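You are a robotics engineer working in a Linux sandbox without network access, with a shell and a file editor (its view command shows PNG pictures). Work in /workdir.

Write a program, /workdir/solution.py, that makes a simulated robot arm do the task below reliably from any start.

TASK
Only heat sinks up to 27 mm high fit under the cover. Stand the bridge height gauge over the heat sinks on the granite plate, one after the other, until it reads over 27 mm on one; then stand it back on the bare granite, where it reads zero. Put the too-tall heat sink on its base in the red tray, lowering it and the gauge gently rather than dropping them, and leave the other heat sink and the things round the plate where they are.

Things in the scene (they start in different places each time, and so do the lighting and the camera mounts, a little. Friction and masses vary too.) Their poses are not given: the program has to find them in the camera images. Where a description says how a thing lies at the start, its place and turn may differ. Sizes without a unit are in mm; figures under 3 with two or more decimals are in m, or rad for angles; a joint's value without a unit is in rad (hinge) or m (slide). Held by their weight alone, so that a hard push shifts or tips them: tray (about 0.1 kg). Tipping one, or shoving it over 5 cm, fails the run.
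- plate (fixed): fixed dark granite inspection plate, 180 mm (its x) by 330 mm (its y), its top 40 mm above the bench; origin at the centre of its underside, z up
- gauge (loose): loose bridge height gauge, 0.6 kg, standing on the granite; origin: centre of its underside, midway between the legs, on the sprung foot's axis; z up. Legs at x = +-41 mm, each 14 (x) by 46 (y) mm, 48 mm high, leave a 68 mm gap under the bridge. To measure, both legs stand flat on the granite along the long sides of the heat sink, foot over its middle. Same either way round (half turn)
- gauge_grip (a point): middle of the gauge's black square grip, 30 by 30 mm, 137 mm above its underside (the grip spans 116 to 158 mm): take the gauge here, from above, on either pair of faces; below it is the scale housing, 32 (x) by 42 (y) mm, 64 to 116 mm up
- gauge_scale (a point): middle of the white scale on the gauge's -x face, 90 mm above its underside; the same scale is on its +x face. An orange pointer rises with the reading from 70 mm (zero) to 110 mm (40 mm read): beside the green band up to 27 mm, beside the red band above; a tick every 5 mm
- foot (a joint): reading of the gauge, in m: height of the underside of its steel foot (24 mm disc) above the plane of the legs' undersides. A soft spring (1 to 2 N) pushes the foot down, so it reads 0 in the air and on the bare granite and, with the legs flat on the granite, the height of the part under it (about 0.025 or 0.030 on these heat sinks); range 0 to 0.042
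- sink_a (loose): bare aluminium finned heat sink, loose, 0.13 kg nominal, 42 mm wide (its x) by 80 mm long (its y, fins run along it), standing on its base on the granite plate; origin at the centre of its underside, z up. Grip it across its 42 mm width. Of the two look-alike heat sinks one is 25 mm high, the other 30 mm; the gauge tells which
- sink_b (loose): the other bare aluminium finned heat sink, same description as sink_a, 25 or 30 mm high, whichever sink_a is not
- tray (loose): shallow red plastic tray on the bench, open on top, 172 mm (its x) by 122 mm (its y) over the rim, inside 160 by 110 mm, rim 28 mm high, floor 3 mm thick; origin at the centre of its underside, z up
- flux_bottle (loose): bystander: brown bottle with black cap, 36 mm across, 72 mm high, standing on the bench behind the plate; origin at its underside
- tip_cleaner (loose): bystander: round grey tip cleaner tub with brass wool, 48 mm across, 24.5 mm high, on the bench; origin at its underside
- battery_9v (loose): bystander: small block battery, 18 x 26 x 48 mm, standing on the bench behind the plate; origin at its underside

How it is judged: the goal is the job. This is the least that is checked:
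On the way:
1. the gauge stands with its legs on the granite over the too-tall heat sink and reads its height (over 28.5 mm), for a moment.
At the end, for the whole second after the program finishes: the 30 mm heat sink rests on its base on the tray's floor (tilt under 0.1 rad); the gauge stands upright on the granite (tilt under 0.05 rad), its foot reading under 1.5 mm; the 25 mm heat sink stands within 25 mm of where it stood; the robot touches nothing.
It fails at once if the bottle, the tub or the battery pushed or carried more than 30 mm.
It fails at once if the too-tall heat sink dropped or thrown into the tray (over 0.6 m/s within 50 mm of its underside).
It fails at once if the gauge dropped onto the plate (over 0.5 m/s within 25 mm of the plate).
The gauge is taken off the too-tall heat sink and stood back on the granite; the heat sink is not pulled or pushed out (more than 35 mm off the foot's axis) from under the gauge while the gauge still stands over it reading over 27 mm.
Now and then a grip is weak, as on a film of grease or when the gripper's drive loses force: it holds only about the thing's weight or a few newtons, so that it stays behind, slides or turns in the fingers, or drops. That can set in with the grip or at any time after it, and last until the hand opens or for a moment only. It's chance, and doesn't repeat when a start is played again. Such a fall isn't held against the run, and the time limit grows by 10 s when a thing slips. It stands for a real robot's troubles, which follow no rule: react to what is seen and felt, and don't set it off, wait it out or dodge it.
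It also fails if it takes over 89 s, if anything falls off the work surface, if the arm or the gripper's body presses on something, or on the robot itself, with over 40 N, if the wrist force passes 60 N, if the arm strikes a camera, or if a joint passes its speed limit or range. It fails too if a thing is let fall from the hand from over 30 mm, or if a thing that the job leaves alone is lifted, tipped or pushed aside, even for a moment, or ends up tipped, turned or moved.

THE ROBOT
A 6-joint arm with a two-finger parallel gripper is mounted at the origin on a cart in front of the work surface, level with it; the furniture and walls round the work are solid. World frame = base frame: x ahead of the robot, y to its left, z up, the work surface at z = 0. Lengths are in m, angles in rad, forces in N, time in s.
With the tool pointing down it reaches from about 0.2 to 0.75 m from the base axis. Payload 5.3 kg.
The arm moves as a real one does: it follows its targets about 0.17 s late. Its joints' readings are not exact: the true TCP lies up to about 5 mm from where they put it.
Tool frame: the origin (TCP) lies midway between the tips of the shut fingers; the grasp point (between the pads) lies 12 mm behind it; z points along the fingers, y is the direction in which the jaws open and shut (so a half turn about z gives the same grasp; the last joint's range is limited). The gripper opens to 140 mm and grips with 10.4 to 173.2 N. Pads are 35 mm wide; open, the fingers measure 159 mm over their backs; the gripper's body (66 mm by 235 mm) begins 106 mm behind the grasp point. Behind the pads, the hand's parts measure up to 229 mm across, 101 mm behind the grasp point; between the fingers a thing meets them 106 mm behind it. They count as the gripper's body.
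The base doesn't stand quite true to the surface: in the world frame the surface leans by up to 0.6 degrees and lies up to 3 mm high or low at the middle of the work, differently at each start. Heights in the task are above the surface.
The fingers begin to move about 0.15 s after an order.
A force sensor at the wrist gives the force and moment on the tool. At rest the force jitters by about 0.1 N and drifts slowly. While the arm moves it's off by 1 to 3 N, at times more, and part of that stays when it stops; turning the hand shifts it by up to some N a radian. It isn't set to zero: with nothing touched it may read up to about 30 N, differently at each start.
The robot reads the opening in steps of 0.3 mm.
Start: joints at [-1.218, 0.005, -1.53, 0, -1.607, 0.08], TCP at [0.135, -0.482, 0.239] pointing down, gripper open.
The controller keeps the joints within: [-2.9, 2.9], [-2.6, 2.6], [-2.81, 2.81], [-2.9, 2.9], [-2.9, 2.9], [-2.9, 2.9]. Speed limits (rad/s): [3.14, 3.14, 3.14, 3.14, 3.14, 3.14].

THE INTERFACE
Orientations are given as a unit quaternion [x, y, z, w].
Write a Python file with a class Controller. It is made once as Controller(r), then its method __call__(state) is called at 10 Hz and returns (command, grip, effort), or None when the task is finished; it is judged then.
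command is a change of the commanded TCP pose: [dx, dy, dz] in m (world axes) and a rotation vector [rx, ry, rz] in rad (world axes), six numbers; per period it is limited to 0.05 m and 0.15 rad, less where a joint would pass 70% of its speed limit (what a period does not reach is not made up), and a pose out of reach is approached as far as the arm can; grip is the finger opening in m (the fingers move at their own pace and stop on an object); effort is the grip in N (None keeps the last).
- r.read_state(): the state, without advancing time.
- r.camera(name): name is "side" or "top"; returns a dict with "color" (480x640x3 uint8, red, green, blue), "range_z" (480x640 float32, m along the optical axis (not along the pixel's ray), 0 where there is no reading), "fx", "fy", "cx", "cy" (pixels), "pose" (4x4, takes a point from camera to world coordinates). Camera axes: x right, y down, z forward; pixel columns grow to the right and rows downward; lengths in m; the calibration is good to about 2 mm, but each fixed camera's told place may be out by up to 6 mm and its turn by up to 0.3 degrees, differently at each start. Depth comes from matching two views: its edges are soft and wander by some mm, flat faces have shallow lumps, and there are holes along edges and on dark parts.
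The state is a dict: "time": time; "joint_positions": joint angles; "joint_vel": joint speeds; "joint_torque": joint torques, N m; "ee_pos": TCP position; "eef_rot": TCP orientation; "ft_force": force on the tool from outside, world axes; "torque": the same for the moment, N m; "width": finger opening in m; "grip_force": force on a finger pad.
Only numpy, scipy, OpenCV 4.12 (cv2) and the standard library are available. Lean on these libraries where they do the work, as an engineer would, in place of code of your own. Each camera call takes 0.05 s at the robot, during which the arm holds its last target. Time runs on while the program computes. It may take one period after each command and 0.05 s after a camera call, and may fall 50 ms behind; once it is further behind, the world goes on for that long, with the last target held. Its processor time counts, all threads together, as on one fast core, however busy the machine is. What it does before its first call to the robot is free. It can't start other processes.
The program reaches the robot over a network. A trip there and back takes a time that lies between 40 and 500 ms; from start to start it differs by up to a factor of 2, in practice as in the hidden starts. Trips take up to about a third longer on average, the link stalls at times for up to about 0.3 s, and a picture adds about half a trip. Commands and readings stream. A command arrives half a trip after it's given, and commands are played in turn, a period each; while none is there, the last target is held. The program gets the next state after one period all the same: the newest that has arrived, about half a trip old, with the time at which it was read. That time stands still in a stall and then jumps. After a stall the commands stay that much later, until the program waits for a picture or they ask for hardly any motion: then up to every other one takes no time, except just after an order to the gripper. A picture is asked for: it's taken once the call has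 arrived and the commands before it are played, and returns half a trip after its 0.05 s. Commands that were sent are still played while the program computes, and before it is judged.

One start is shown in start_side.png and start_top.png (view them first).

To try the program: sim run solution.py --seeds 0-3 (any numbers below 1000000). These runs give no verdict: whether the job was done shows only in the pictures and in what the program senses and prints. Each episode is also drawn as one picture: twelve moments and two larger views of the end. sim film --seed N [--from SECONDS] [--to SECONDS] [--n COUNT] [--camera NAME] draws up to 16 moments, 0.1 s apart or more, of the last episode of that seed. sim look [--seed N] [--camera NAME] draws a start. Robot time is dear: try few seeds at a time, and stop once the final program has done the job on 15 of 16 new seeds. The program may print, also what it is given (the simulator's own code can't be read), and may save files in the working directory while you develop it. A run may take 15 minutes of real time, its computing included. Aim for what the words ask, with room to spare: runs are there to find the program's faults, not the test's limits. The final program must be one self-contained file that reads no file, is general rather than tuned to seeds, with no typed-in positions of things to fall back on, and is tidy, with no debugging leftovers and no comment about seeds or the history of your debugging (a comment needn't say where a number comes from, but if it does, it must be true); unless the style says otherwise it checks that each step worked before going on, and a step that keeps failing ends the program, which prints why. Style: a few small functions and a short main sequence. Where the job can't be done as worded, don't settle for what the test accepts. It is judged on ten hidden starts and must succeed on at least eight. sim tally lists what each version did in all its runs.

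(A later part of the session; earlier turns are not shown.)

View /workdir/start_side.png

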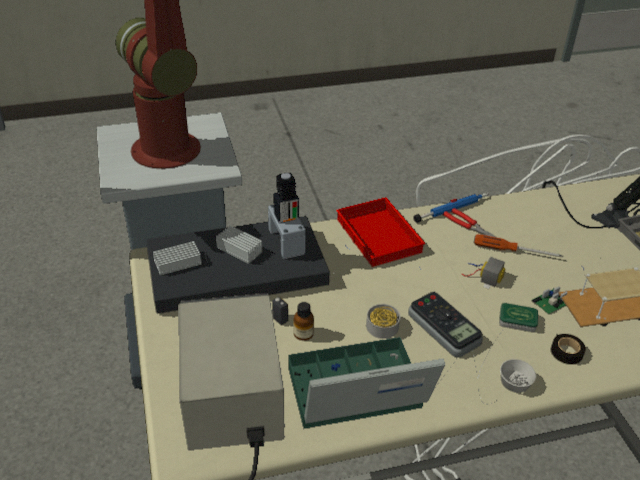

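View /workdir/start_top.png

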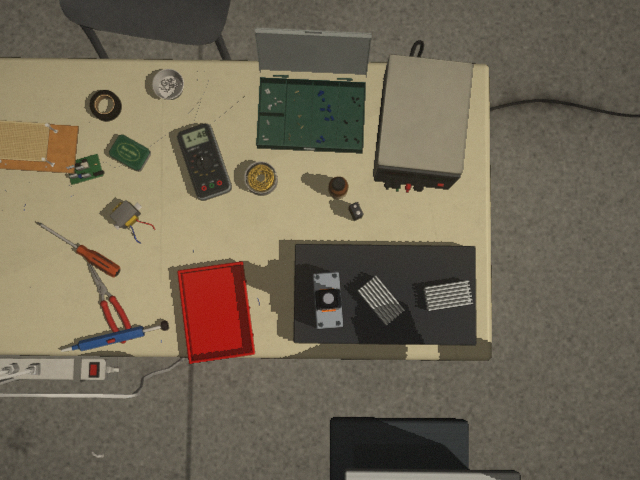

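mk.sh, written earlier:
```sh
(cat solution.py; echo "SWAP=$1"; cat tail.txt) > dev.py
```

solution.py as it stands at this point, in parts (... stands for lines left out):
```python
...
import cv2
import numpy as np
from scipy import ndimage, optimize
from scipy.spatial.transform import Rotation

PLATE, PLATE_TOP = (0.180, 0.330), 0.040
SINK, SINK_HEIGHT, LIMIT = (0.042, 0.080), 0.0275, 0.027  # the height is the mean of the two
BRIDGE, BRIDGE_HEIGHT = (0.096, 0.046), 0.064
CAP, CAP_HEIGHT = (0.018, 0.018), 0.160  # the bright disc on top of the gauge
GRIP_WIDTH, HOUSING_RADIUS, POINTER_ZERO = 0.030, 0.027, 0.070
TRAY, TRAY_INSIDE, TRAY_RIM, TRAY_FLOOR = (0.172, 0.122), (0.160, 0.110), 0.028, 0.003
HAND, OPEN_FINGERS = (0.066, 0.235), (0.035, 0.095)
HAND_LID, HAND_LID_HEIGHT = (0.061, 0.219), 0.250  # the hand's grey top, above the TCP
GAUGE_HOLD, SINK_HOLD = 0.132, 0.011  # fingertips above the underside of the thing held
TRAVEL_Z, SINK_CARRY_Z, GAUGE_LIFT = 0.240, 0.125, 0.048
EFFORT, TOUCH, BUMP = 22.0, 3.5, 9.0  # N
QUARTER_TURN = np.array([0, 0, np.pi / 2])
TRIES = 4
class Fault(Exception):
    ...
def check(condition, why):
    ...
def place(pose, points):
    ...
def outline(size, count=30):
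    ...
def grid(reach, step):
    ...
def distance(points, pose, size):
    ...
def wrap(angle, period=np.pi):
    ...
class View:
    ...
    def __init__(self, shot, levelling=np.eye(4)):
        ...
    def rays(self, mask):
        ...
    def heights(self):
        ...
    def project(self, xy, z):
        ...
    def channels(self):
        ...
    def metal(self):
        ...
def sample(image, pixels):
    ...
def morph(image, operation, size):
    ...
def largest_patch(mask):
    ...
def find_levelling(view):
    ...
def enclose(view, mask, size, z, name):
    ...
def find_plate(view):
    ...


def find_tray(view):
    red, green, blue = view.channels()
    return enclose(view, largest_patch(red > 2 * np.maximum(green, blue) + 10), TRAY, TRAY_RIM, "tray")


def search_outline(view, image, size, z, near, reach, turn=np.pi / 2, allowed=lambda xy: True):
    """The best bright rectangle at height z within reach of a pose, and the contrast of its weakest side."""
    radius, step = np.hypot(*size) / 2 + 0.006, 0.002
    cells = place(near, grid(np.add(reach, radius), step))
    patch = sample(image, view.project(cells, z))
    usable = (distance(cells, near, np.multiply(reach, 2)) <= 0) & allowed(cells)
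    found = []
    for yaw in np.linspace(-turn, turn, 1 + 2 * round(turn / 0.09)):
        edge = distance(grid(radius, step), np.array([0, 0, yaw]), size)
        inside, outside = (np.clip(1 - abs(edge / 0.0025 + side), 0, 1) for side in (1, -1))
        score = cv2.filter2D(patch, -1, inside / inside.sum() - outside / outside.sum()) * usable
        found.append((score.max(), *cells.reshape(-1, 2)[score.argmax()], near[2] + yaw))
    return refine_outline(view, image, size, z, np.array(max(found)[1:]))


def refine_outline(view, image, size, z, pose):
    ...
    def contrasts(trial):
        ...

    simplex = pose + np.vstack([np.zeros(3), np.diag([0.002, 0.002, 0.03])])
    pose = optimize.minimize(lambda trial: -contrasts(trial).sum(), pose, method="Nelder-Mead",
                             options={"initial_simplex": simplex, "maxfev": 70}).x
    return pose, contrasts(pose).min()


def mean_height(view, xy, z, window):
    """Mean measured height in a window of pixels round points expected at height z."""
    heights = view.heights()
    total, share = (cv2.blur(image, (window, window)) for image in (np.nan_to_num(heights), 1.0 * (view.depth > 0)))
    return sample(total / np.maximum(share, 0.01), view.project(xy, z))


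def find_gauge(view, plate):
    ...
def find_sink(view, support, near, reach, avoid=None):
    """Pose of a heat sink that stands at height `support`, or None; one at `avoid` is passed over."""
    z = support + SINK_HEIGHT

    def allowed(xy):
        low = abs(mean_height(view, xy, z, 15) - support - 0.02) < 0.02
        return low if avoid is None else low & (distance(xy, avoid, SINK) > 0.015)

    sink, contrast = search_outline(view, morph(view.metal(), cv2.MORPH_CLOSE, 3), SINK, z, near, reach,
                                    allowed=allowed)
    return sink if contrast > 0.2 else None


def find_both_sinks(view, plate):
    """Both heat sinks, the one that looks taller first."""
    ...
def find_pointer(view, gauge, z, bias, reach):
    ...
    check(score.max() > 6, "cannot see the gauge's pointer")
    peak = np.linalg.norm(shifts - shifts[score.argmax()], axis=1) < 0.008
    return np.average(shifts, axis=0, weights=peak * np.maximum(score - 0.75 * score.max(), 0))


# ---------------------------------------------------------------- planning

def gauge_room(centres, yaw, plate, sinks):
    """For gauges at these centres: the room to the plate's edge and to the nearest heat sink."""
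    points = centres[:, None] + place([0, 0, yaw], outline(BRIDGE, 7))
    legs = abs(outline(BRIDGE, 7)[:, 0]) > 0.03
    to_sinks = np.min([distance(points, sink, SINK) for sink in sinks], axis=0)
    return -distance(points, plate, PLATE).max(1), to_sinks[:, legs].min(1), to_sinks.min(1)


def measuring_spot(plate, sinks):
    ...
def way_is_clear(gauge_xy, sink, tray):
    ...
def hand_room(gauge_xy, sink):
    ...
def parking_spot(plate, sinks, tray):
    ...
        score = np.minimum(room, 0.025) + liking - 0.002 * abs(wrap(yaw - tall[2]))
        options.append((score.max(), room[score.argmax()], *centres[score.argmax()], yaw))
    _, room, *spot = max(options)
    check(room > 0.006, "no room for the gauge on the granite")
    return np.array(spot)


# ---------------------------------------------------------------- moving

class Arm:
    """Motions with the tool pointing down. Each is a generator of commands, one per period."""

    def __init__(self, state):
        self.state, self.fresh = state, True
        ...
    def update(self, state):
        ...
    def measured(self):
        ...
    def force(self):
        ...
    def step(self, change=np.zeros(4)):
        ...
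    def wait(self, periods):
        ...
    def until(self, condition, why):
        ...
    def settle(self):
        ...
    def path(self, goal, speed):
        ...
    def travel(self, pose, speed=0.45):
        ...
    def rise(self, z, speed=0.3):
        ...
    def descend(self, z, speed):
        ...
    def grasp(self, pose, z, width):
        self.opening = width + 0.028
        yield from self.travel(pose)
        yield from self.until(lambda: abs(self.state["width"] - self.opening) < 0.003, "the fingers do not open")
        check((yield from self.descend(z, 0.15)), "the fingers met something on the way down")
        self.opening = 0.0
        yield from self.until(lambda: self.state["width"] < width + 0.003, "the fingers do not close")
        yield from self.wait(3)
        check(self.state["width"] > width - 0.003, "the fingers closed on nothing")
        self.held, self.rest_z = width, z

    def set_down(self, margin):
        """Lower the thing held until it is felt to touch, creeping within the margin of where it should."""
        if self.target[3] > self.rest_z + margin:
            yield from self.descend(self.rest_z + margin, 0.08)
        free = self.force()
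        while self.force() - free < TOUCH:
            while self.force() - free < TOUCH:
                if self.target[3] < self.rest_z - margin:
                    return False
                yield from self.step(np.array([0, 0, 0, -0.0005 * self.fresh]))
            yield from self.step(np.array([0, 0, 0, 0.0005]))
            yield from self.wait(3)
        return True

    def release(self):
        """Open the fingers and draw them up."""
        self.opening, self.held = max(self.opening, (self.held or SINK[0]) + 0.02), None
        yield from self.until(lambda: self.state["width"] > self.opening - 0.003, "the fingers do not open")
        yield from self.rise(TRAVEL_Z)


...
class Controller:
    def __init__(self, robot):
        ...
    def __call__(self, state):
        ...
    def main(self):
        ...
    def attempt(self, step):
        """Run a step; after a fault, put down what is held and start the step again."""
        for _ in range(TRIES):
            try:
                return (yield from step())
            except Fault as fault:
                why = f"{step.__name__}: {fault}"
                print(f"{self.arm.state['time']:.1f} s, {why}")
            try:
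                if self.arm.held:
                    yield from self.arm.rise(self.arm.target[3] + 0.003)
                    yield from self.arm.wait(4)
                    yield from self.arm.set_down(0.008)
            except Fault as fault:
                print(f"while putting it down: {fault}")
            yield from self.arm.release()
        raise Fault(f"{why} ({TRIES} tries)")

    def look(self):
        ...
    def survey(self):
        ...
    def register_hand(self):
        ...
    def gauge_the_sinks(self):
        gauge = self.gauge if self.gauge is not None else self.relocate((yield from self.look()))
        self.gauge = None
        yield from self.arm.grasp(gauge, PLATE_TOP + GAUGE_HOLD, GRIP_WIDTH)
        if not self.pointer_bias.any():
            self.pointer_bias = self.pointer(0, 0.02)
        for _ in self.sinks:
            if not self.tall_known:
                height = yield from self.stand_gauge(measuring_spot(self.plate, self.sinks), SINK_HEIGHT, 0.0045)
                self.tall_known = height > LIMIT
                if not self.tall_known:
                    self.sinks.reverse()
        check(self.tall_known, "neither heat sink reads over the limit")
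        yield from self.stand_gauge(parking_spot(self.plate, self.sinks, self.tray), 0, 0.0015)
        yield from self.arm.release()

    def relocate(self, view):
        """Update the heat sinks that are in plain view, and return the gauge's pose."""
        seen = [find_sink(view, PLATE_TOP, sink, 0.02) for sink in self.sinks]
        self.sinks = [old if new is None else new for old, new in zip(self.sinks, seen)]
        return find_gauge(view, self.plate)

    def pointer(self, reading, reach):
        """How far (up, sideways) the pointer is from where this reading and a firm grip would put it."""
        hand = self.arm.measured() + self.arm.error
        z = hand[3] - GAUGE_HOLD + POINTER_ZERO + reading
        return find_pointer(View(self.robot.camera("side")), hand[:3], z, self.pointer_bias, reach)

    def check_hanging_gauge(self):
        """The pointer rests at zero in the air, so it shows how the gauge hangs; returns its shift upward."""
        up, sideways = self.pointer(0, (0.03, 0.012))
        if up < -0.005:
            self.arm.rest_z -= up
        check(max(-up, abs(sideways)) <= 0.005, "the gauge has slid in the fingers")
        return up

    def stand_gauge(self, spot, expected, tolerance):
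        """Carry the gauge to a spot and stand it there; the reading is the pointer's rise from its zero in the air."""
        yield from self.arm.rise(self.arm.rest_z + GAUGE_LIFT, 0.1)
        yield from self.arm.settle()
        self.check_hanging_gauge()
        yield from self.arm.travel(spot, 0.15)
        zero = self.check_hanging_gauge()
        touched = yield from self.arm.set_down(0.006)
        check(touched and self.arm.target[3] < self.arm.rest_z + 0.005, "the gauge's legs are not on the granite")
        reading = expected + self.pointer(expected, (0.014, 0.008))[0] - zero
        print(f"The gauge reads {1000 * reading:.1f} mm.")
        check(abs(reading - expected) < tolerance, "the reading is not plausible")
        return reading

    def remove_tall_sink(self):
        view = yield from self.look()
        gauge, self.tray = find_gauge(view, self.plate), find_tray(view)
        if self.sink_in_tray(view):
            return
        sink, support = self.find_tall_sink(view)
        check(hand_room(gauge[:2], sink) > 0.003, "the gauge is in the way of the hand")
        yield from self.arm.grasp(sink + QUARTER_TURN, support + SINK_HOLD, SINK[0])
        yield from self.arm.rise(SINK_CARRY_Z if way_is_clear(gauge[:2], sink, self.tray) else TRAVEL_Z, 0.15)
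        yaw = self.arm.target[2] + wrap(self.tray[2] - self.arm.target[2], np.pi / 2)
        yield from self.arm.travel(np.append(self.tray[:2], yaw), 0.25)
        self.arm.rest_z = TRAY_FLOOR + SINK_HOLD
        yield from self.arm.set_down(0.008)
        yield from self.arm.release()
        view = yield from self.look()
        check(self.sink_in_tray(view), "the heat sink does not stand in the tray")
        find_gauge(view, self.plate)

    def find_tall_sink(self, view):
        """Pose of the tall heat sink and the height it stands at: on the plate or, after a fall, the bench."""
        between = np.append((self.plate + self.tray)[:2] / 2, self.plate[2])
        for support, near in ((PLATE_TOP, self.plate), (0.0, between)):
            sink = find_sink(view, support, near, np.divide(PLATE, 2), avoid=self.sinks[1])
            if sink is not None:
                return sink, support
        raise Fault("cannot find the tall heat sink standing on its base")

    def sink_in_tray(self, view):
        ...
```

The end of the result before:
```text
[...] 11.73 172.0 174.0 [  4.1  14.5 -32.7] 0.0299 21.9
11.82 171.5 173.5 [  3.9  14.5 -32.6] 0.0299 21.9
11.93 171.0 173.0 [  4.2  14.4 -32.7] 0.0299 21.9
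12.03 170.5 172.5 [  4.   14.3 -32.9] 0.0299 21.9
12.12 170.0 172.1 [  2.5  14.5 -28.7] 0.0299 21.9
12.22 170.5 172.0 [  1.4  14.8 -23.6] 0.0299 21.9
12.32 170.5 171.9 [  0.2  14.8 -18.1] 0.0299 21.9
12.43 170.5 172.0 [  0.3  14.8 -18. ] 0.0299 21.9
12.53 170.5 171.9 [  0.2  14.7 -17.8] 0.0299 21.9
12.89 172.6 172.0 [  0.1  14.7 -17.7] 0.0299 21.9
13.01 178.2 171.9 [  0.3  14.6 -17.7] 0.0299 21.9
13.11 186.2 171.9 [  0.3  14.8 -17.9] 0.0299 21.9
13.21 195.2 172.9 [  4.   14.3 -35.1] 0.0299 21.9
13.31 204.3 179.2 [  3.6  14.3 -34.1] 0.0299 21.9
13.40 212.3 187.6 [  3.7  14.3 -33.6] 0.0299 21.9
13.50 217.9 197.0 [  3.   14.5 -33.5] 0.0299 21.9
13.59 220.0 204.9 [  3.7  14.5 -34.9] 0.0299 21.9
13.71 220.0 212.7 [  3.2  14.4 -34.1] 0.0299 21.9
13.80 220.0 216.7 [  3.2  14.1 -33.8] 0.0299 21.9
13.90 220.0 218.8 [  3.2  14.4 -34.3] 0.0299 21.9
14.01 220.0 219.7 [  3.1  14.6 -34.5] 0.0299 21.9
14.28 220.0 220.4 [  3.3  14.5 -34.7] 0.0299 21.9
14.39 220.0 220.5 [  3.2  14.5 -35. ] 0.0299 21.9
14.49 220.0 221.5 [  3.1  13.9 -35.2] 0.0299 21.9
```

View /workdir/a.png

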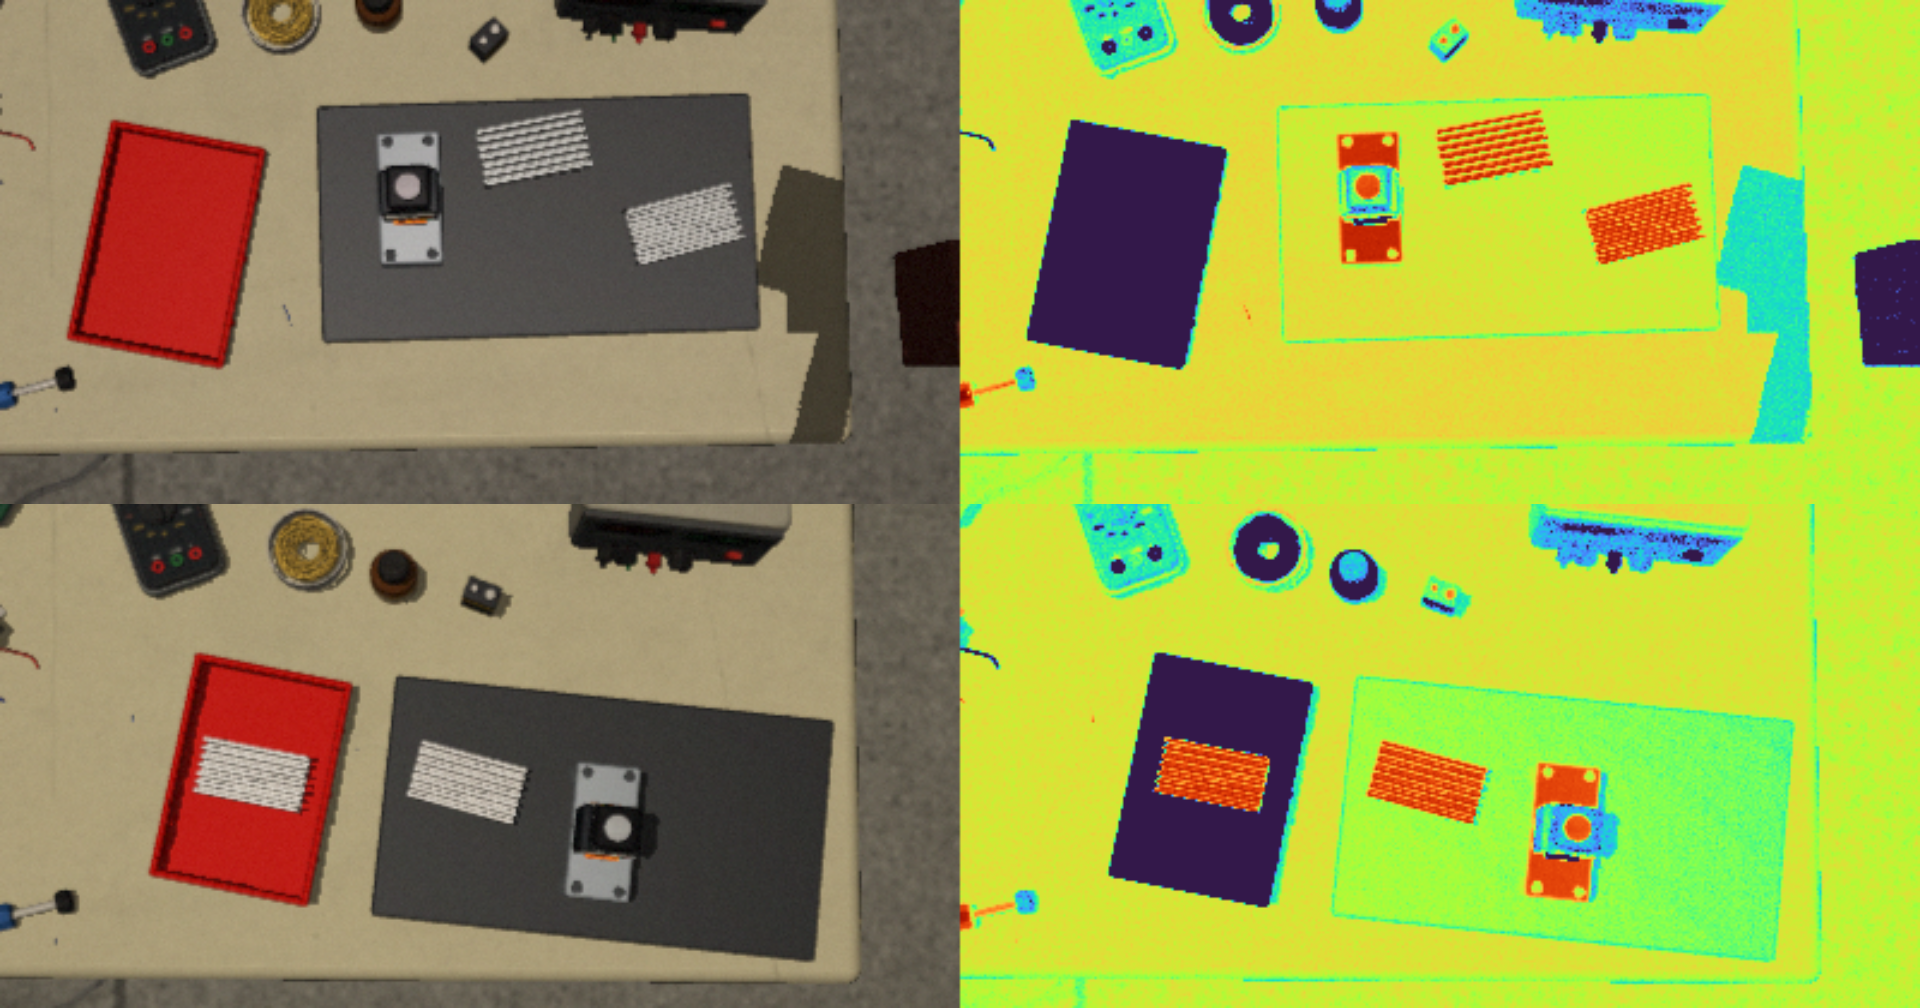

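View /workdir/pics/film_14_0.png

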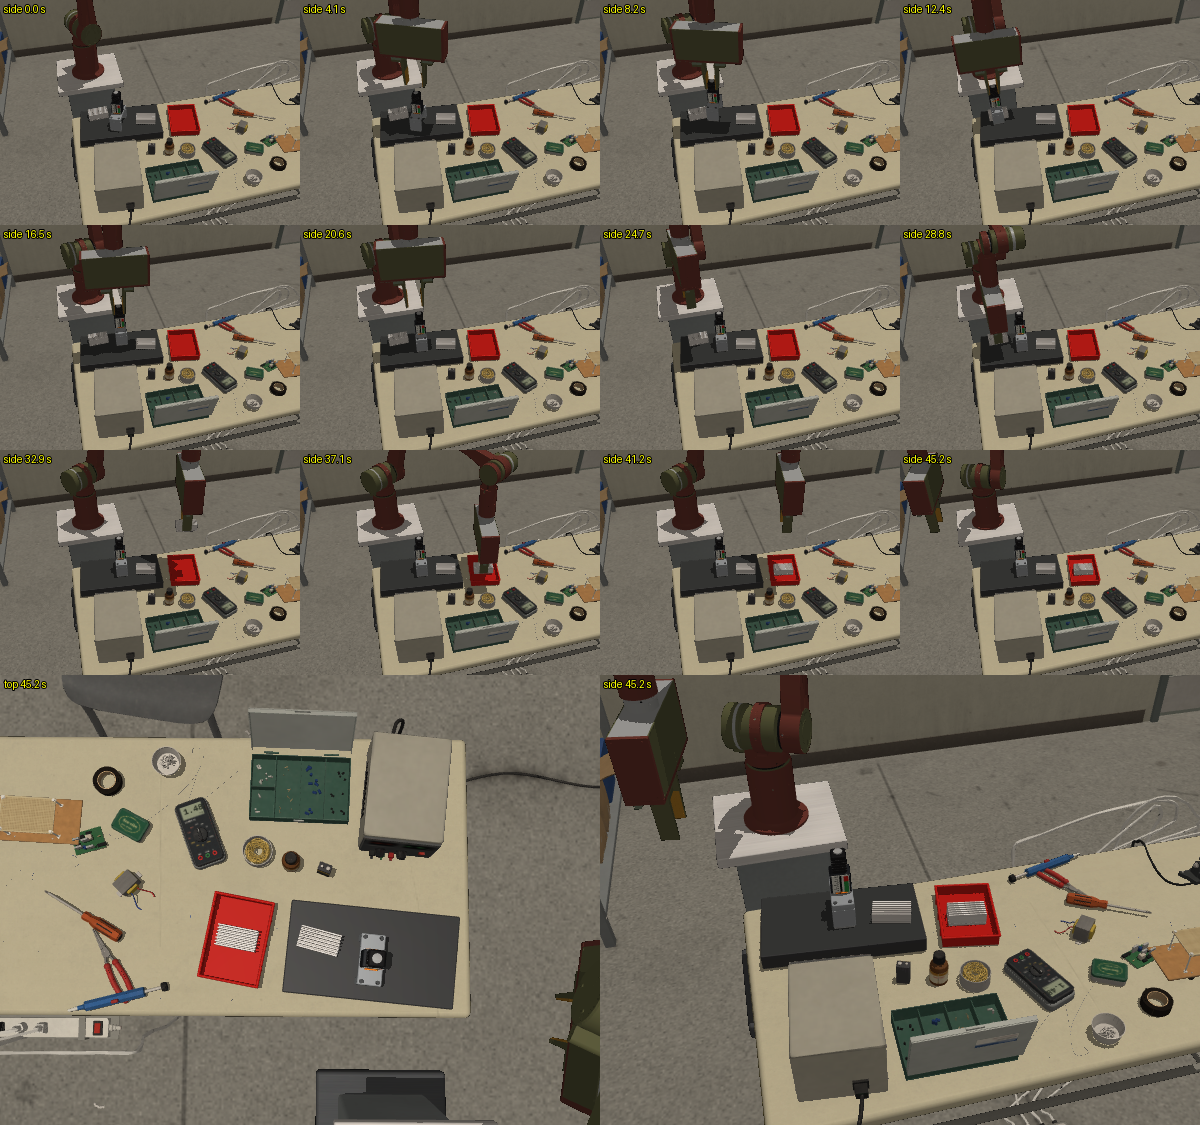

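```bash
cd /workdir; cat > ed.py <<'E'
s=open('solution.py').read()
def rep(a,b):
    global s
    assert s.count(a)==1,(s.count(a),a)
    s=s.replace(a,b)
def between(a,b,new):
    global s
    i=s.index(a); j=s.index(b,i); s=s[:i]+new+s[j:]
between('def search_outline','def mean_height','''def search_outline(view, image, size, z, near, reach, turn=np.pi / 2, wall=0.0, allowed=lambda xy: True):
    """The best bright rectangle at height z within reach of a pose, and the contrast of its weakest side."""
    radius, step = np.hypot(*size) / 2 + 0.006, 0.002
    cells = place(near, grid(np.add(reach, radius), step))
    patch = sample(image, view.project(cells, z))
    usable = (distance(cells, near, np.multiply(reach, 2)) <= 0) & allowed(cells)
    found = []
    for yaw in np.linspace(-turn, turn, 1 + 2 * round(turn / 0.09)):
        edge = distance(grid(radius, step), np.array([0, 0, yaw]), size)
        inside, outside = (np.clip(1 - abs(edge / 0.0025 + side), 0, 1) for side in (1, -1))
        score = cv2.filter2D(patch, -1, inside / inside.sum() - outside / outside.sum()) * usable
        found.append((score.max(), *cells.reshape(-1, 2)[score.argmax()], near[2] + yaw))
    return refine_outline(view, image, size, z, wall, np.array(max(found)[1:]))


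def refine_outline(view, image, size, z, wall, pose):
    """Fit the rectangle finely. Its side walls may be bright too, so the ground is also sampled at their foot."""
    def contrasts(trial, inward, outward):
        inner, outer = (place(trial, outline(np.add(size, 2 * growth))) for growth in (-inward, outward))
        ground = np.minimum(sample(image, view.project(outer, z)), sample(image, view.project(outer, z - wall)))
        return (sample(image, view.project(inner, z)) - ground).reshape(4, -1)

    simplex = pose + np.vstack([np.zeros(3), np.diag([0.002, 0.002, 0.03])])
    pose = optimize.minimize(lambda trial: -contrasts(trial, 0.002, 0.002).sum(), pose, method="Nelder-Mead",
                             options={"initial_simplex": simplex, "maxfev": 70}).x
    return pose, np.percentile(contrasts(pose, 0.003, 0.003), 70, axis=1).min()


''')
rep('''SINK, z, near, reach,
                                    allowed=allowed)''','''SINK, z, near, reach,
                                    wall=SINK_HEIGHT, allowed=allowed)''')
between('def gauge_room','# ---------------------------------------------------------------- moving','''def room(points, obstacles):
    """Least distance from each row of points to the obstacles, which are (pose, size) pairs."""
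    return np.min([distance(points, *obstacle).min(-1) for obstacle in obstacles], axis=0)


def hand_room(gauge_xy, hand):
    """Room between the gauge's column and the body of the hand."""
    return distance(gauge_xy, hand, HAND) - HOUSING_RADIUS


def finger_span(width):
    """Size of the rectangle round the fingers when they are open to take something this wide."""
    return PAD_WIDTH, width + SPARE_OPENING + 2 * FINGER_THICKNESS


def measuring_spot(plate, sinks):
    """Over the middle of the first heat sink, a little off it if a leg needs the room."""
    shifts, rim = grid((0.005, 0.008), 0.001).reshape(-1, 2), outline(BRIDGE, 7)
    legs = place(sinks[0], shifts[:, None] + rim[abs(rim[:, 0]) > 0.03])
    free = np.minimum(0.008 - distance(legs, plate, PLATE).max(1), room(legs, [(sink, SINK) for sink in sinks]))
    return np.append(place(sinks[0], shifts[np.argmax(free - 0.1 * np.linalg.norm(shifts, axis=1))]), sinks[0][2])


def passes(gauge_xy, start, end):
    """Whether a heat sink carried straight from start to end clears the gauge's column."""
    way = end[:2] - start[:2]
    middle = np.append(start[:2] + way / 2, np.arctan2(way[1], way[0]))
    return distance(gauge_xy, middle, (np.linalg.norm(way), 0)) > np.hypot(*SINK) / 2 + HOUSING_RADIUS + 0.01


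def parking_spot(plate, sinks, tray):
    """Bare granite where the gauge leaves room to take the first heat sink to the tray."""
    tall, hand, options = sinks[0], sinks[0] + QUARTER_TURN, []
    obstacles = [(tall, SINK), (sinks[1], SINK), (hand, finger_span(SINK[0]))]
    centres = place(plate, grid(np.divide(PLATE, 2) - 0.03, 0.006).reshape(-1, 2))
    liking = 0.012 * passes(centres, tall, tray) + 0.1 * np.minimum(np.linalg.norm(centres - tall[:2], axis=1), 0.12)
    for yaw in plate[2] + np.arange(6) * np.pi / 6:
        rims = centres[:, None] + place([0, 0, yaw], outline(BRIDGE, 7))
        free = np.min([-distance(rims, plate, PLATE).max(1), room(rims, obstacles), hand_room(centres, hand)], axis=0)
        score = np.where(free > 0.01, np.minimum(free, 0.025) + liking - 0.002 * abs(wrap(yaw - tall[2])), free)
        options.append((score.max(), *centres[score.argmax()], yaw))
    score, *spot = max(options)
    check(score > 0.005, "no room for the gauge on the granite")
    return np.array(spot)


def choose_grip(sink, gauge, obstacles):
    """The hand's pose and the width to grip: across the heat sink, or along it if a fall has wedged it in."""
    for hand, width in ((sink + QUARTER_TURN, SINK[0]), (sink, SINK[1])):
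        if min(room(place(hand, outline(finger_span(width))), obstacles), hand_room(gauge[:2], hand)) > 0.003:
            return hand, width
    raise Fault("no room for the hand at the heat sink")


def plan_carry(sink, gauge, plate, tray):
    """Height and waypoints on the way to the tray: low and past the gauge if there is room, else over it."""
    if passes(gauge[:2], sink, tray):
        return SINK_CARRY_Z, []
    points = place(plate, grid(np.divide(PLATE, 2), 0.015).reshape(-1, 2))
    for via in sorted(points, key=lambda xy: np.linalg.norm(xy - sink[:2]) + np.linalg.norm(xy - tray[:2])):
        if passes(gauge[:2], sink, via) and passes(gauge[:2], via, tray):
            return SINK_CARRY_Z, [via]
    return TRAVEL_Z, []


''')
rep('HAND, OPEN_FINGERS = (0.066, 0.235), (0.035, 0.095)','HAND, PAD_WIDTH, FINGER_THICKNESS, SPARE_OPENING = (0.066, 0.235), 0.035, 0.011, 0.026')
rep('self.opening = width + 0.028','self.opening = width + SPARE_OPENING')
between('    def set_down','    def release','''    def set_down(self):
        """Lower the thing held, creeping the last of the way until it is felt to touch."""
        if self.target[3] > self.rest_z + 0.008:
            yield from self.descend(self.rest_z + 0.008, 0.08)
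        free = self.force()
        while self.force() - free < TOUCH:
            while self.force() - free < TOUCH:
                check(self.target[3] > max(self.rest_z - 0.05, -0.005), "nothing felt under the thing held")
                yield from self.step(np.array([0, 0, 0, -0.0005 * self.fresh]))
            yield from self.step(np.array([0, 0, 0, 0.0005]))
            yield from self.wait(3)

''')
rep('self.arm.set_down(0.008)\n            except','self.arm.set_down()\n            except')
between('    def pointer(self','    def find_tall_sink','''    def pointer(self, reading, reach):
        """How far (up, sideways) the pointer is from where this reading and a firm grip would put it."""
        view = View(self.robot.camera("side"))
        self.arm.update(self.robot.read_state())
        hand = self.arm.measured() + self.arm.error
        return find_pointer(view, hand[:3], hand[3] - GAUGE_HOLD + POINTER_ZERO + reading, self.pointer_bias, reach)

    def check_hanging_gauge(self):
        """The pointer rests at zero in the air, so it shows how the gauge hangs; returns its shift upward."""
        up, sideways = self.pointer(0, (0.03, 0.014))
        if up < -0.007:
            self.arm.rest_z -= up
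        check(max(-up, abs(sideways)) <= 0.007, "the gauge has slid in the fingers")
        return up

    def stand_gauge(self, spot, expected, tolerance):
        """Carry the gauge to a spot and stand it there; the reading is the pointer's rise from its zero in the air."""
        yield from self.arm.rise(self.arm.rest_z + GAUGE_LIFT, 0.1)
        yield from self.arm.settle()
        self.check_hanging_gauge()
        yield from self.arm.travel(spot, 0.15)
        zero = self.check_hanging_gauge()
        yield from self.arm.set_down()
        check(abs(self.arm.measured()[3] - self.arm.rest_z) < 0.005, "the gauge touched down at the wrong height")
        reading = expected + self.pointer(expected, (0.016, 0.011))[0] - zero
        print(f"The gauge reads {1000 * reading:.1f} mm.")
        check(abs(reading - expected) < tolerance, "the reading is not plausible")
        return reading

    def remove_tall_sink(self):
        view = yield from self.look()
        gauge, self.tray = find_gauge(view, self.plate), find_tray(view)
        if self.sink_in_tray(view):
            return
        sink, support = self.find_tall_sink(view)
        around = [(gauge, BRIDGE), (self.sinks[1], SINK)] if support else [(self.plate, PLATE), (self.tray, TRAY)]
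        hand, width = choose_grip(sink, gauge, around)
        height, waypoints = plan_carry(sink, gauge, self.plate, self.tray)
        yield from self.arm.grasp(hand, support + SINK_HOLD, width)
        yield from self.arm.rise(height, 0.15)
        for via in waypoints:
            yield from self.arm.travel(np.append(via, hand[2]), 0.25)
        yield from self.arm.travel(self.tray + QUARTER_TURN + hand - sink, 0.25)
        self.arm.rest_z = TRAY_FLOOR + SINK_HOLD
        yield from self.arm.set_down()
        yield from self.arm.release()
        view = yield from self.look()
        check(self.sink_in_tray(view), "the heat sink does not stand in the tray")
        find_gauge(view, self.plate)

''')
rep('SINK_HEIGHT, 0.0045)','SINK_HEIGHT, 0.005)'); rep('0, 0.0015)','0, 0.003)')
open('solution.py','w').write(s)
E
python3 ed.py; sed -i 's/way_is_clear(k\[:2\],s\[0\],tr),.*$/plan_carry(s[0],k,p,tr),choose_grip(s[0],k,[(k,BRIDGE),(s[1],SINK)])[1])/' t.py; python3 t.py | grep -v array.*array
cat > t2.py <<'E'
import solution as S, pickle, glob
from solution import *
np.set_printoptions(precision=4,suppress=True,linewidth=200)
ro=S.refine_outline
def rr(*a):
    r=ro(*a); print(a[2][0],round(r[1],2),end=' | '); return r
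S.refine_outline=rr
for f in sorted(glob.glob('data/r_*')):
    T=[x for x in pickle.load(open(f,'rb'))[0] if x[0]=='top']; L=find_levelling(View(T[0][2])); p=find_plate(View(T[0][2],L))
    v=View(T[1][2],L); h=Arm(T[1][1]).measured(); e=search_outline(v,v.metal(),HAND_LID,h[3]+.25,h[:3],.018,turn=0)[0]-h[:3]
    find_gauge(View(T[-1][2],L),p); print(f,e)
E
python3 t2.py
```

View /workdir/a.png

```text
    (0.096, 0.046) [ 0.4883  0.0812 -0.4225] 0.73
    (0.018, 0.018) [ 0.4887  0.0801 -0.3366] 1.32
    (0.042, 0.08) [ 0.5014  0.1921 -0.2629] 0.83
    (0.042, 0.08) [0.423  0.0053 0.0331] 0.86
0 [ 0.4765  0.0902 -0.1009] [ 0.5053  0.3527 -0.1909] 0.629497425 0.060755267 [0. 0. 0.] (0.125, []) 0.042
    (0.042, 0.08) [ 0.5394  0.2911 -0.0715] 0.0
    (0.042, 0.08) [ 0.5172  0.2473 -0.2082] 0.06
neg None None
    (0.096, 0.046) [ 0.5433 -0.0296  0.1395] 0.72
    (0.018, 0.018) [ 0.545  -0.0304  0.1529] 1.14
    (0.042, 0.08) [0.5051 0.2077 1.6087] 0.69
    (0.042, 0.08) [0.5112 0.0871 0.0638] 0.73
1 [0.5076 0.0918 0.0876] [ 0.4781  0.3936 -0.0882] 0.5868355009999999 0.06621716099999997 [ 0.001 -0.001  0.   ] (0.125, []) 0.042
    (0.042, 0.08) [ 0.4002  0.4474 -0.5673] 0.0
    (0.042, 0.08) [0.4646 0.3125 1.4763] 0.01
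neg None None
    (0.096, 0.046) [ 0.4662  0.1293 -0.5869] 0.83
    (0.018, 0.018) [ 0.4659  0.1281 -0.339 ] 1.21
    (0.042, 0.08) [0.4776 0.2443 1.2339] 0.81
    (0.042, 0.08) [ 0.4773  0.0155 -0.0276] 0.9
2 [ 0.4839  0.1206 -0.0824] [ 0.4846  0.3943 -0.0628] 0.5551488770000002 0.05440711099999973 [ 0.0059 -0.0074  0.    ] (0.125, []) 0.042
    (0.042, 0.08) [ 0.4361  0.4524 -0.1774] 0.0
    (0.042, 0.08) [0.5009 0.3102 1.5021] 0.06
neg None None
    (0.096, 0.046) [0.5039 0.2048 0.32  ] 0.55
    (0.018, 0.018) [0.5035 0.2041 0.1348] 1.11
    (0.042, 0.08) [0.5744 0.1293 0.1788] 0.68
    (0.042, 0.08) [0.5165 0.0187 0.2434] 0.62
3 [0.5245 0.1262 0.0191] [ 0.5091  0.4062 -0.1999] 0.5357673709999999 0.05097137899999993 [-0.0063  0.007   0.    ] (0.125, []) 0.042
    (0.042, 0.08) [ 0.4436  0.472  -1.0657] 0.0
    (0.042, 0.08) [0.4618 0.3321 1.394 ] 0.02
neg None None
    (0.096, 0.046) [ 0.4997 -0.0084 -0.2902] 0.88
    (0.018, 0.018) [ 0.5007 -0.0087 -0.2118] 1.39
    (0.042, 0.08) [ 0.4832  0.2108 -0.1106] 0.79
    (0.042, 0.08) [ 0.5215  0.0996 -0.1537] 0.83
4 [ 0.5061  0.1001 -0.0891] [0.5209 0.4029 0.076 ] 0.5547008159999995 0.054859291999999726 [0. 0. 0.] (0.125, []) 0.042
    (0.042, 0.08) [0.606  0.3558 0.5736] 0.0
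    (0.042, 0.08) [ 0.5109  0.3189 -1.4898] -0.01
neg None None
    (0.096, 0.046) [ 0.4837  0.076  -0.3183] 0.75
    (0.018, 0.018) [ 0.484   0.0748 -0.2054] 1.38
    (0.042, 0.08) [0.5035 0.1809 0.1224] 0.83
    (0.042, 0.08) [ 0.5096 -0.0292 -0.0361] 0.81
5 [ 0.5009  0.0695 -0.0463] [0.4678 0.4001 0.0193] 0.524578623 0.054696751999999904 [0. 0. 0.] (0.125, [array([0.5915, 0.0803])]) 0.042
    (0.042, 0.08) [ 0.4004  0.4541 -1.0837] 0.0
    (0.042, 0.08) [ 0.5092  0.3187 -1.5458] 0.01
neg None None
    (0.096, 0.046) [0.5317 0.1629 0.2889] 0.66
    (0.018, 0.018) [0.5322 0.163  0.0752] 1.16
    (0.042, 0.08) [0.5283 0.0527 0.1212] 0.57
    (0.042, 0.08) [ 0.5294  0.2821 -1.5387] 0.54
6 [ 0.5188  0.1596 -0.0217] [0.5074 0.4179 0.0523] 0.561571689 0.05544901300000049 [ 0.0002 -0.005   0.    ] (0.125, []) 0.042
    (0.042, 0.08) [0.5344 0.3669 0.0105] 0.0
    (0.042, 0.08) [ 0.5531  0.3379 -1.5113] 0.01
neg None None
    (0.096, 0.046) [0.4752 0.1886 0.1373] 0.74
    (0.018, 0.018) [0.4752 0.1876 0.023 ] 1.14
    (0.042, 0.08) [ 0.507   0.0937 -0.57  ] 0.77
    (0.042, 0.08) [ 0.4698 -0.0228 -0.0143] 0.77
7 [ 0.4798  0.0809 -0.0519] [ 0.4874  0.4186 -0.1327] 0.5895211739999997 0.05849162500000027 [0. 0. 0.] (0.125, []) 0.042
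    (0.042, 0.08) [0.4004 0.3754 0.6378] 0.0
    (0.042, 0.08) [0.5141 0.3318 1.4382] 0.01
neg None None
    (0.061, 0.219) [ 0.5397 -0.0256  0.125 ] 0.0
hover [-0.0037  0.004  -0.0111]
    (0.061, 0.219) [ 0.5405 -0.0254  1.6875] 0.01
shut90 [-0.0029  0.0043 -0.0194]
    (0.061, 0.219) [ 0.5034  0.2116 -1.5506] 0.36
over2 [-0.0013  0.0044 -0.0163]
    (0.061, 0.219) [ 0.4719  0.1275 -0.5983] 0.88
hover [ 0.0058 -0.0012 -0.015 ]
    (0.061, 0.219) [0.4724 0.1276 0.9675] 0.49
shut90 [ 0.0062 -0.0011 -0.0198]
    (0.061, 0.219) [0.4838 0.2419 1.2294] 0.0
over2 [ 0.0062 -0.0017 -0.0098]
0.061 0.9 | 0.096 0.73 | 0.018 1.22 | data/r_0.41475.pkl [ 0.0058 -0.0012 -0.013 ]
0.061 1.0 | 0.096 0.45 | 0.018 0.97 | data/r_0.41817.pkl [ 0.0015 -0.0051 -0.0107]
0.061 0.91 | 0.096 0.73 | 0.018 1.3 | data/r_0.43151.pkl [ 0.0046 -0.001  -0.0186]
0.061 1.0 | 0.096 0.79 | 0.018 1.1 | data/r_0.44286.pkl [-0.0021  0.0043 -0.0165]
```

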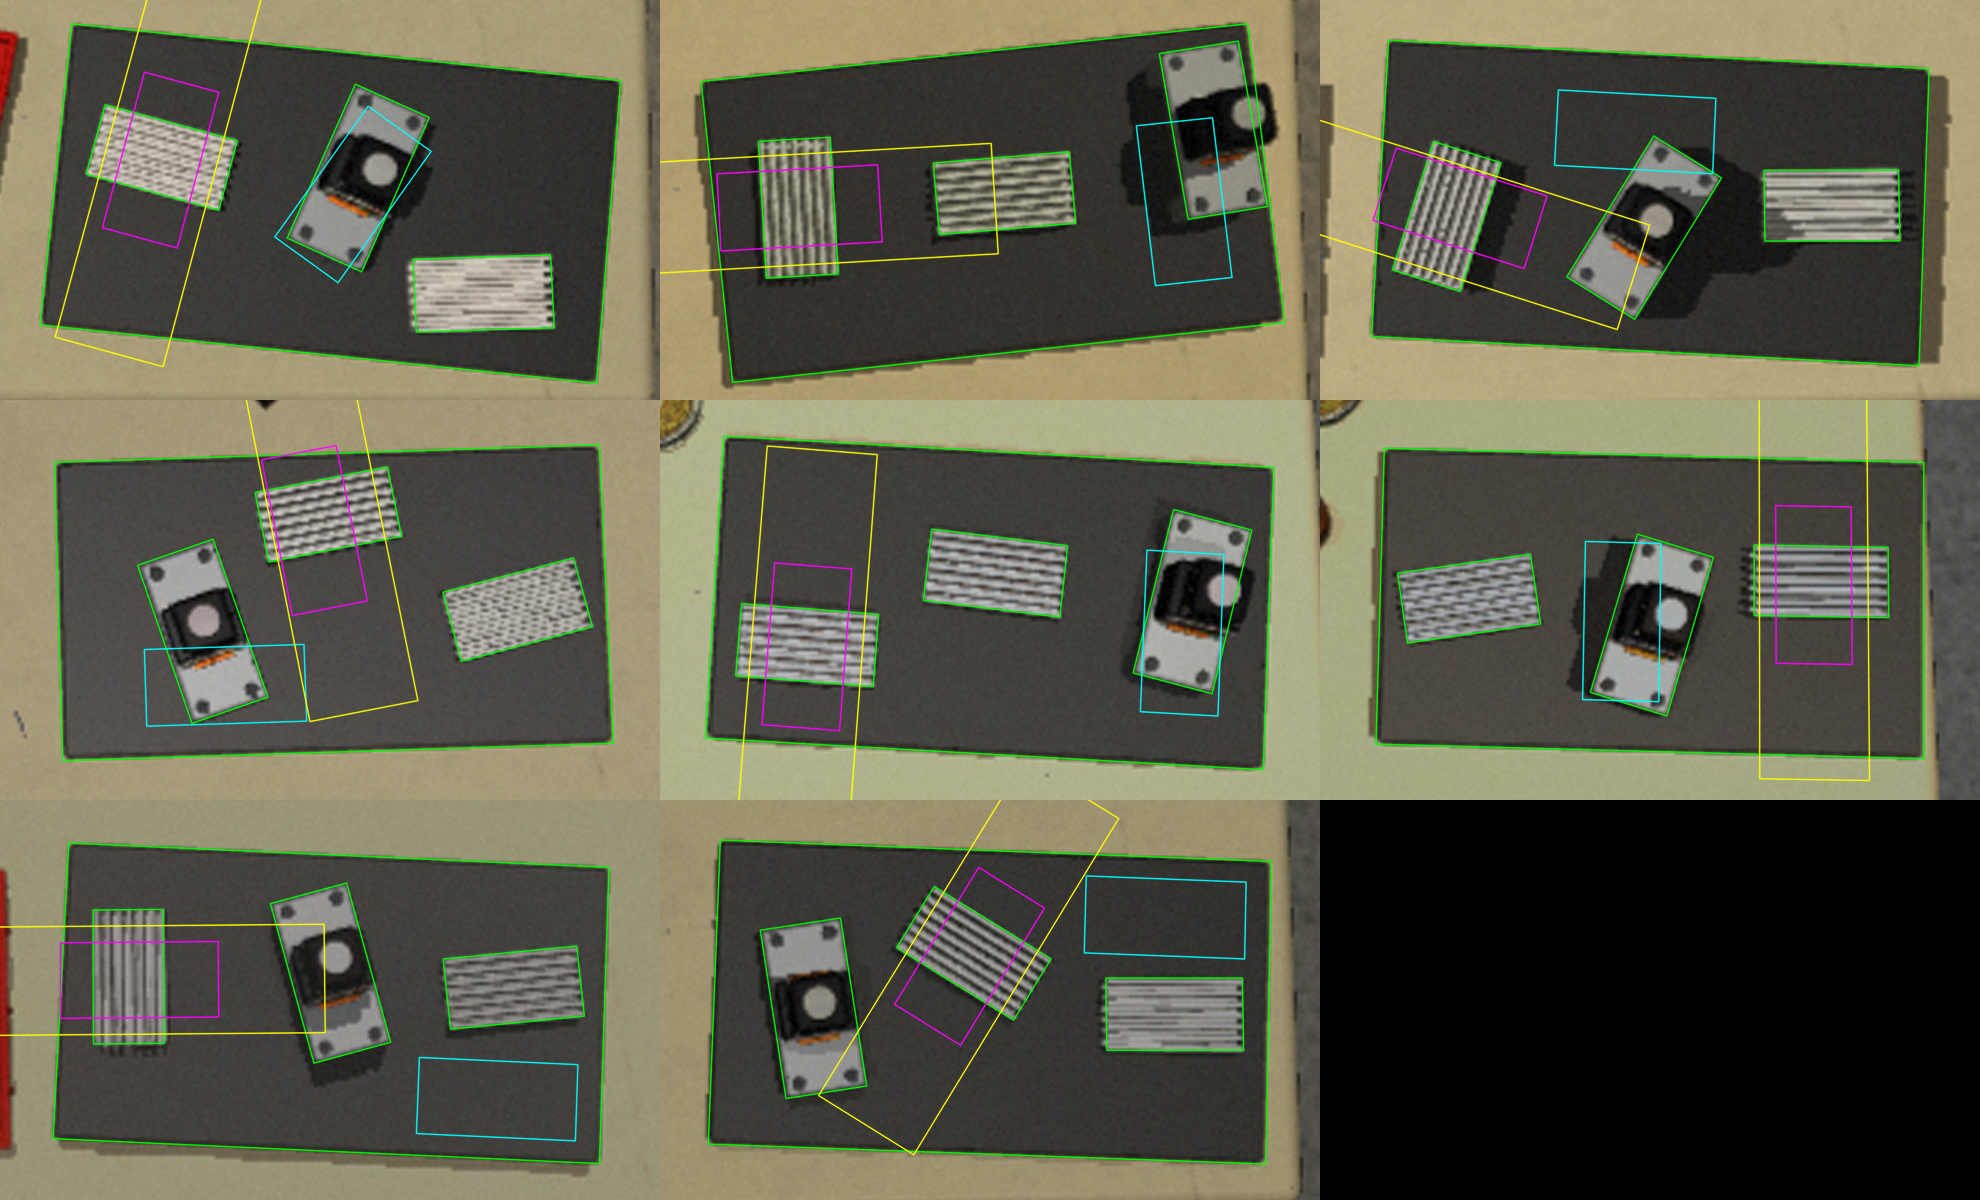

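```bash
cd /workdir; sed -i 's/free > 0.01,/free > 0.015,/' solution.py; sed -i 's/def _set(s,m)/def _set(s)/; s/_sd(s,m)/_sd(s)/' tail.txt; sh mk.sh 1; sim run dev.py --seeds 3-8
```

```text
seed 3: ran (51.33 s, 0.94 s of it while the program computed)
  peaks (forces smoothed over 0.04 s; joint_speed as a share of its limit): {'wrist_N': 13.01, 'joint_speed': 0.36}
  printed:
       g [0.5039 0.2048 0.32  ] s [0.5165 0.0187 0.2434] [0.5744 0.1293 0.1788]
       t 14.5 down None dz 0.1 F 18.7
    The gauge reads 25.4 mm.
       t 21.3 down None dz 1.0 F 16.3
    The gauge reads 30.3 mm.
       t 28.6 down None dz 0.3 F 13.6
    The gauge reads -0.5 mm.
       t 43.8 down None dz 5.0 F 9.8
    Done: the tall heat sink is in the tray and the gauge stands on the granite.
       err [ 0.0019 -0.0049 -0.0107  0.    ] contrasts 96:0.55 18:1.11 42:0.68 42:0.62 61:0.99 96:0.58 18:1.14 42:0.00 42:0.69 42:1.86 96:0.58 18:1.00
       ptr [-6.3  5.3] [-0.3  0.2] [ 1.2 -1.5] [-0.9 -0.9] [ 1.4 -0.2] [ 0.3 -0.3] [3.  0.1] [-0.3 -0.6] [-0.2 -1. ] [-0.6 -1.1]
       other moved [0. 0.] 0.0
       /workdir/data/r_0.41817.pkl
seed 4: ran (56.82 s, 1.07 s of it while the program computed)
  peaks (forces smoothed over 0.04 s; joint_speed as a share of its limit): {'wrist_N': 12.67, 'joint_speed': 0.45}
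  printed:
       g [ 0.4997 -0.0084 -0.2902] s [ 0.5215  0.0996 -0.1537] [ 0.4832  0.2108 -0.1106]
    7.7 s, gauge_the_sinks: it slipped out of the fingers
       t 20.3 down None dz 0.2 F 16.1
    The gauge reads 25.0 mm.
       t 26.7 down None dz 0.3 F 16.8
    The gauge reads 30.1 mm.
       t 34.5 down None dz 0.6 F 18.7
    The gauge reads -0.2 mm.
       t 50.9 down None dz 0.5 F 10.4
    Done: the tall heat sink is in the tray and the gauge stands on the granite.
       err [-0.0033  0.0013 -0.0201  0.    ] contrasts 96:0.88 18:1.39 42:0.79 42:0.83 61:1.03 42:0.84 42:0.81 96:0.86 18:1.34 96:0.86 18:1.35 42:0.00 42:0.79 42:1.98 96:0.87 18:1.37
       ptr [-1.1 -8.9] [-0.3  0.7] [-1.6  0.5] [-4.1  0.8] [-1.3  1. ] [-1.3  2.3] [1.3 5. ] [-1.8  2.5] [0.3 1.5] [0.1 0.5]
       other moved [0. 0.] 0.0
       /workdir/data/r_0.44160.pkl
seed 5: ran (50.29 s, 1.02 s of it while the program computed)
  peaks (forces smoothed over 0.04 s; joint_speed as a share of its limit): {'wrist_N': 10.07, 'joint_speed': 0.47}
  printed:
       g [ 0.4837  0.076  -0.3183] s [0.5035 0.1809 0.1224] [ 0.5096 -0.0292 -0.0361]
       t 12.8 down None dz 1.9 F 13.9
    The gauge reads 24.7 mm.
       t 20.5 down None dz 0.0 F 12.9
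    The gauge reads 29.6 mm.
       t 26.9 down None dz 1.0 F 15.2
    The gauge reads 0.1 mm.
       t 44.4 down None dz 4.7 F 8.7
    Done: the tall heat sink is in the tray and the gauge stands on the granite.
       err [ 0.0011 -0.0013 -0.0214  0.    ] contrasts 96:0.75 18:1.38 42:0.83 42:0.81 61:1.21 96:0.75 18:1.47 42:0.00 42:0.59 42:2.00 96:0.77 18:1.41
       ptr [-1.  -3.4] [-1.2  0.8] [-0.6 -0.4] [-3.3 -0.2] [-1.1 -0.3] [ 0.5 -0.9] [2.6 0.5] [-0.  -0.1] [-0.1 -0.1] [-0.   0.2]
       other moved [ 0. -0.] 0.001
       /workdir/data/r_0.40792.pkl
seed 6: ran (52.08 s, 0.82 s of it while the program computed)
  peaks (forces smoothed over 0.04 s; joint_speed as a share of its limit): {'wrist_N': 14.79, 'joint_speed': 0.57}
  printed:
       g [0.5317 0.1629 0.2889] s [0.5283 0.0527 0.1212] [ 0.5294  0.2821 -1.5387]
       t 14.2 down None dz 0.3 F 14.7
    The gauge reads 24.6 mm.
       t 22.4 down None dz 1.1 F 18.9
    The gauge reads 28.0 mm.
       t 30.3 down None dz 1.1 F 18.0
    The gauge reads 0.5 mm.
       t 45.9 down None dz 1.2 F 16.0
    Done: the tall heat sink is in the tray and the gauge stands on the granite.
       err [ 0.002  -0.003  -0.0148  0.    ] contrasts 96:0.66 18:1.16 42:0.57 42:0.54 61:0.89 96:0.53 18:1.08 42:0.00 42:0.56 42:1.74 96:0.53 18:1.11
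       ptr [-2.   7.8] [-0.  0.] [ 0.2 -0. ] [-2.8 -0.4] [-0.1  0.1] [-0.  -0.3] [0.4 0.8] [-0.6 -0.3] [-0.3 -1.5] [ 0.2 -1.5]
       other moved [-0.  0.] 0.0
       /workdir/data/r_0.42581.pkl
seed 7: ran (52.37 s, 0.8 s of it while the program computed)
  peaks (forces smoothed over 0.04 s; joint_speed as a share of its limit): {'wrist_N': 15.1, 'joint_speed': 0.39}
  printed:
       g [0.4752 0.1886 0.1373] s [ 0.4698 -0.0228 -0.0143] [ 0.507   0.0937 -0.57  ]
       t 15.2 down None dz -1.3 F 20.2
    The gauge reads 25.4 mm.
       t 22.2 down None dz 0.1 F 13.2
    The gauge reads 29.6 mm.
       t 29.1 down None dz 0.8 F 16.6
    The gauge reads 0.6 mm.
       t 46.3 down None dz 3.6 F 9.9
    Done: the tall heat sink is in the tray and the gauge stands on the granite.
       err [ 0.002  -0.0017 -0.0107  0.    ] contrasts 96:0.74 18:1.14 42:0.77 42:0.77 61:0.95 96:0.72 18:1.12 42:0.00 42:0.77 42:1.84 96:0.74 18:1.13
       ptr [ 3.5 -2.5] [-0.3  0.6] [0.9 0.3] [-1.2  1.3] [0.8 1.2] [-0.2  3. ] [1.9 4.7] [-0.5  2.6] [-0.2  0.8] [0.3 1.1]
       other moved [0.     0.0001] -0.0
       /workdir/data/r_0.42568.pkl
seed 8: ran (51.97 s, 0.95 s of it while the program computed)
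  peaks (forces smoothed over 0.04 s; joint_speed as a share of its limit): {'wrist_N': 15.05, 'joint_speed': 0.52}
  printed:
       g [0.4419 0.0865 0.8699] s [ 0.4864 -0.0019  0.0207] [0.5019 0.1923 0.8188]
       t 14.8 down None dz 0.9 F 15.5
    The gauge reads 25.0 mm.
       t 22.6 down None dz 0.7 F 20.6
    The gauge reads 30.1 mm.
       t 29.8 down None dz 0.8 F 18.4
    The gauge reads 0.2 mm.
       t 45.7 down None dz 0.8 F 11.8
    Done: the tall heat sink is in the tray and the gauge stands on the granite.
       err [ 0.0011 -0.0031 -0.0184  0.    ] contrasts 96:0.75 18:1.56 42:0.99 42:1.01 61:1.00 96:0.79 18:1.46 42:0.00 42:0.98 42:2.02 96:0.81 18:1.48
       ptr [ 1.3 -3.9] [-0.2  0.2] [ 0.3 -1. ] [-2.2 -1.1] [-0.2 -1. ] [-1.5  0.7] [1.2 1. ] [-1.9  0.6] [-0.9 -0.5] [-0.7 -0.5]
       other moved [0.0001 0.0002] 0.006
       /workdir/data/r_0.41155.pkl
seed 3 drawn, picture: /workdir/pics/film_20_3.png
seed 4 drawn, picture: /workdir/pics/film_20_4.png
seed 5 drawn, picture: /workdir/pics/film_20_5.png
seed 6 drawn, picture: /workdir/pics/film_20_6.png
seed 7 drawn, picture: /workdir/pics/film_20_7.png
seed 8 drawn, picture: /workdir/pics/film_20_8.png
6 run
```

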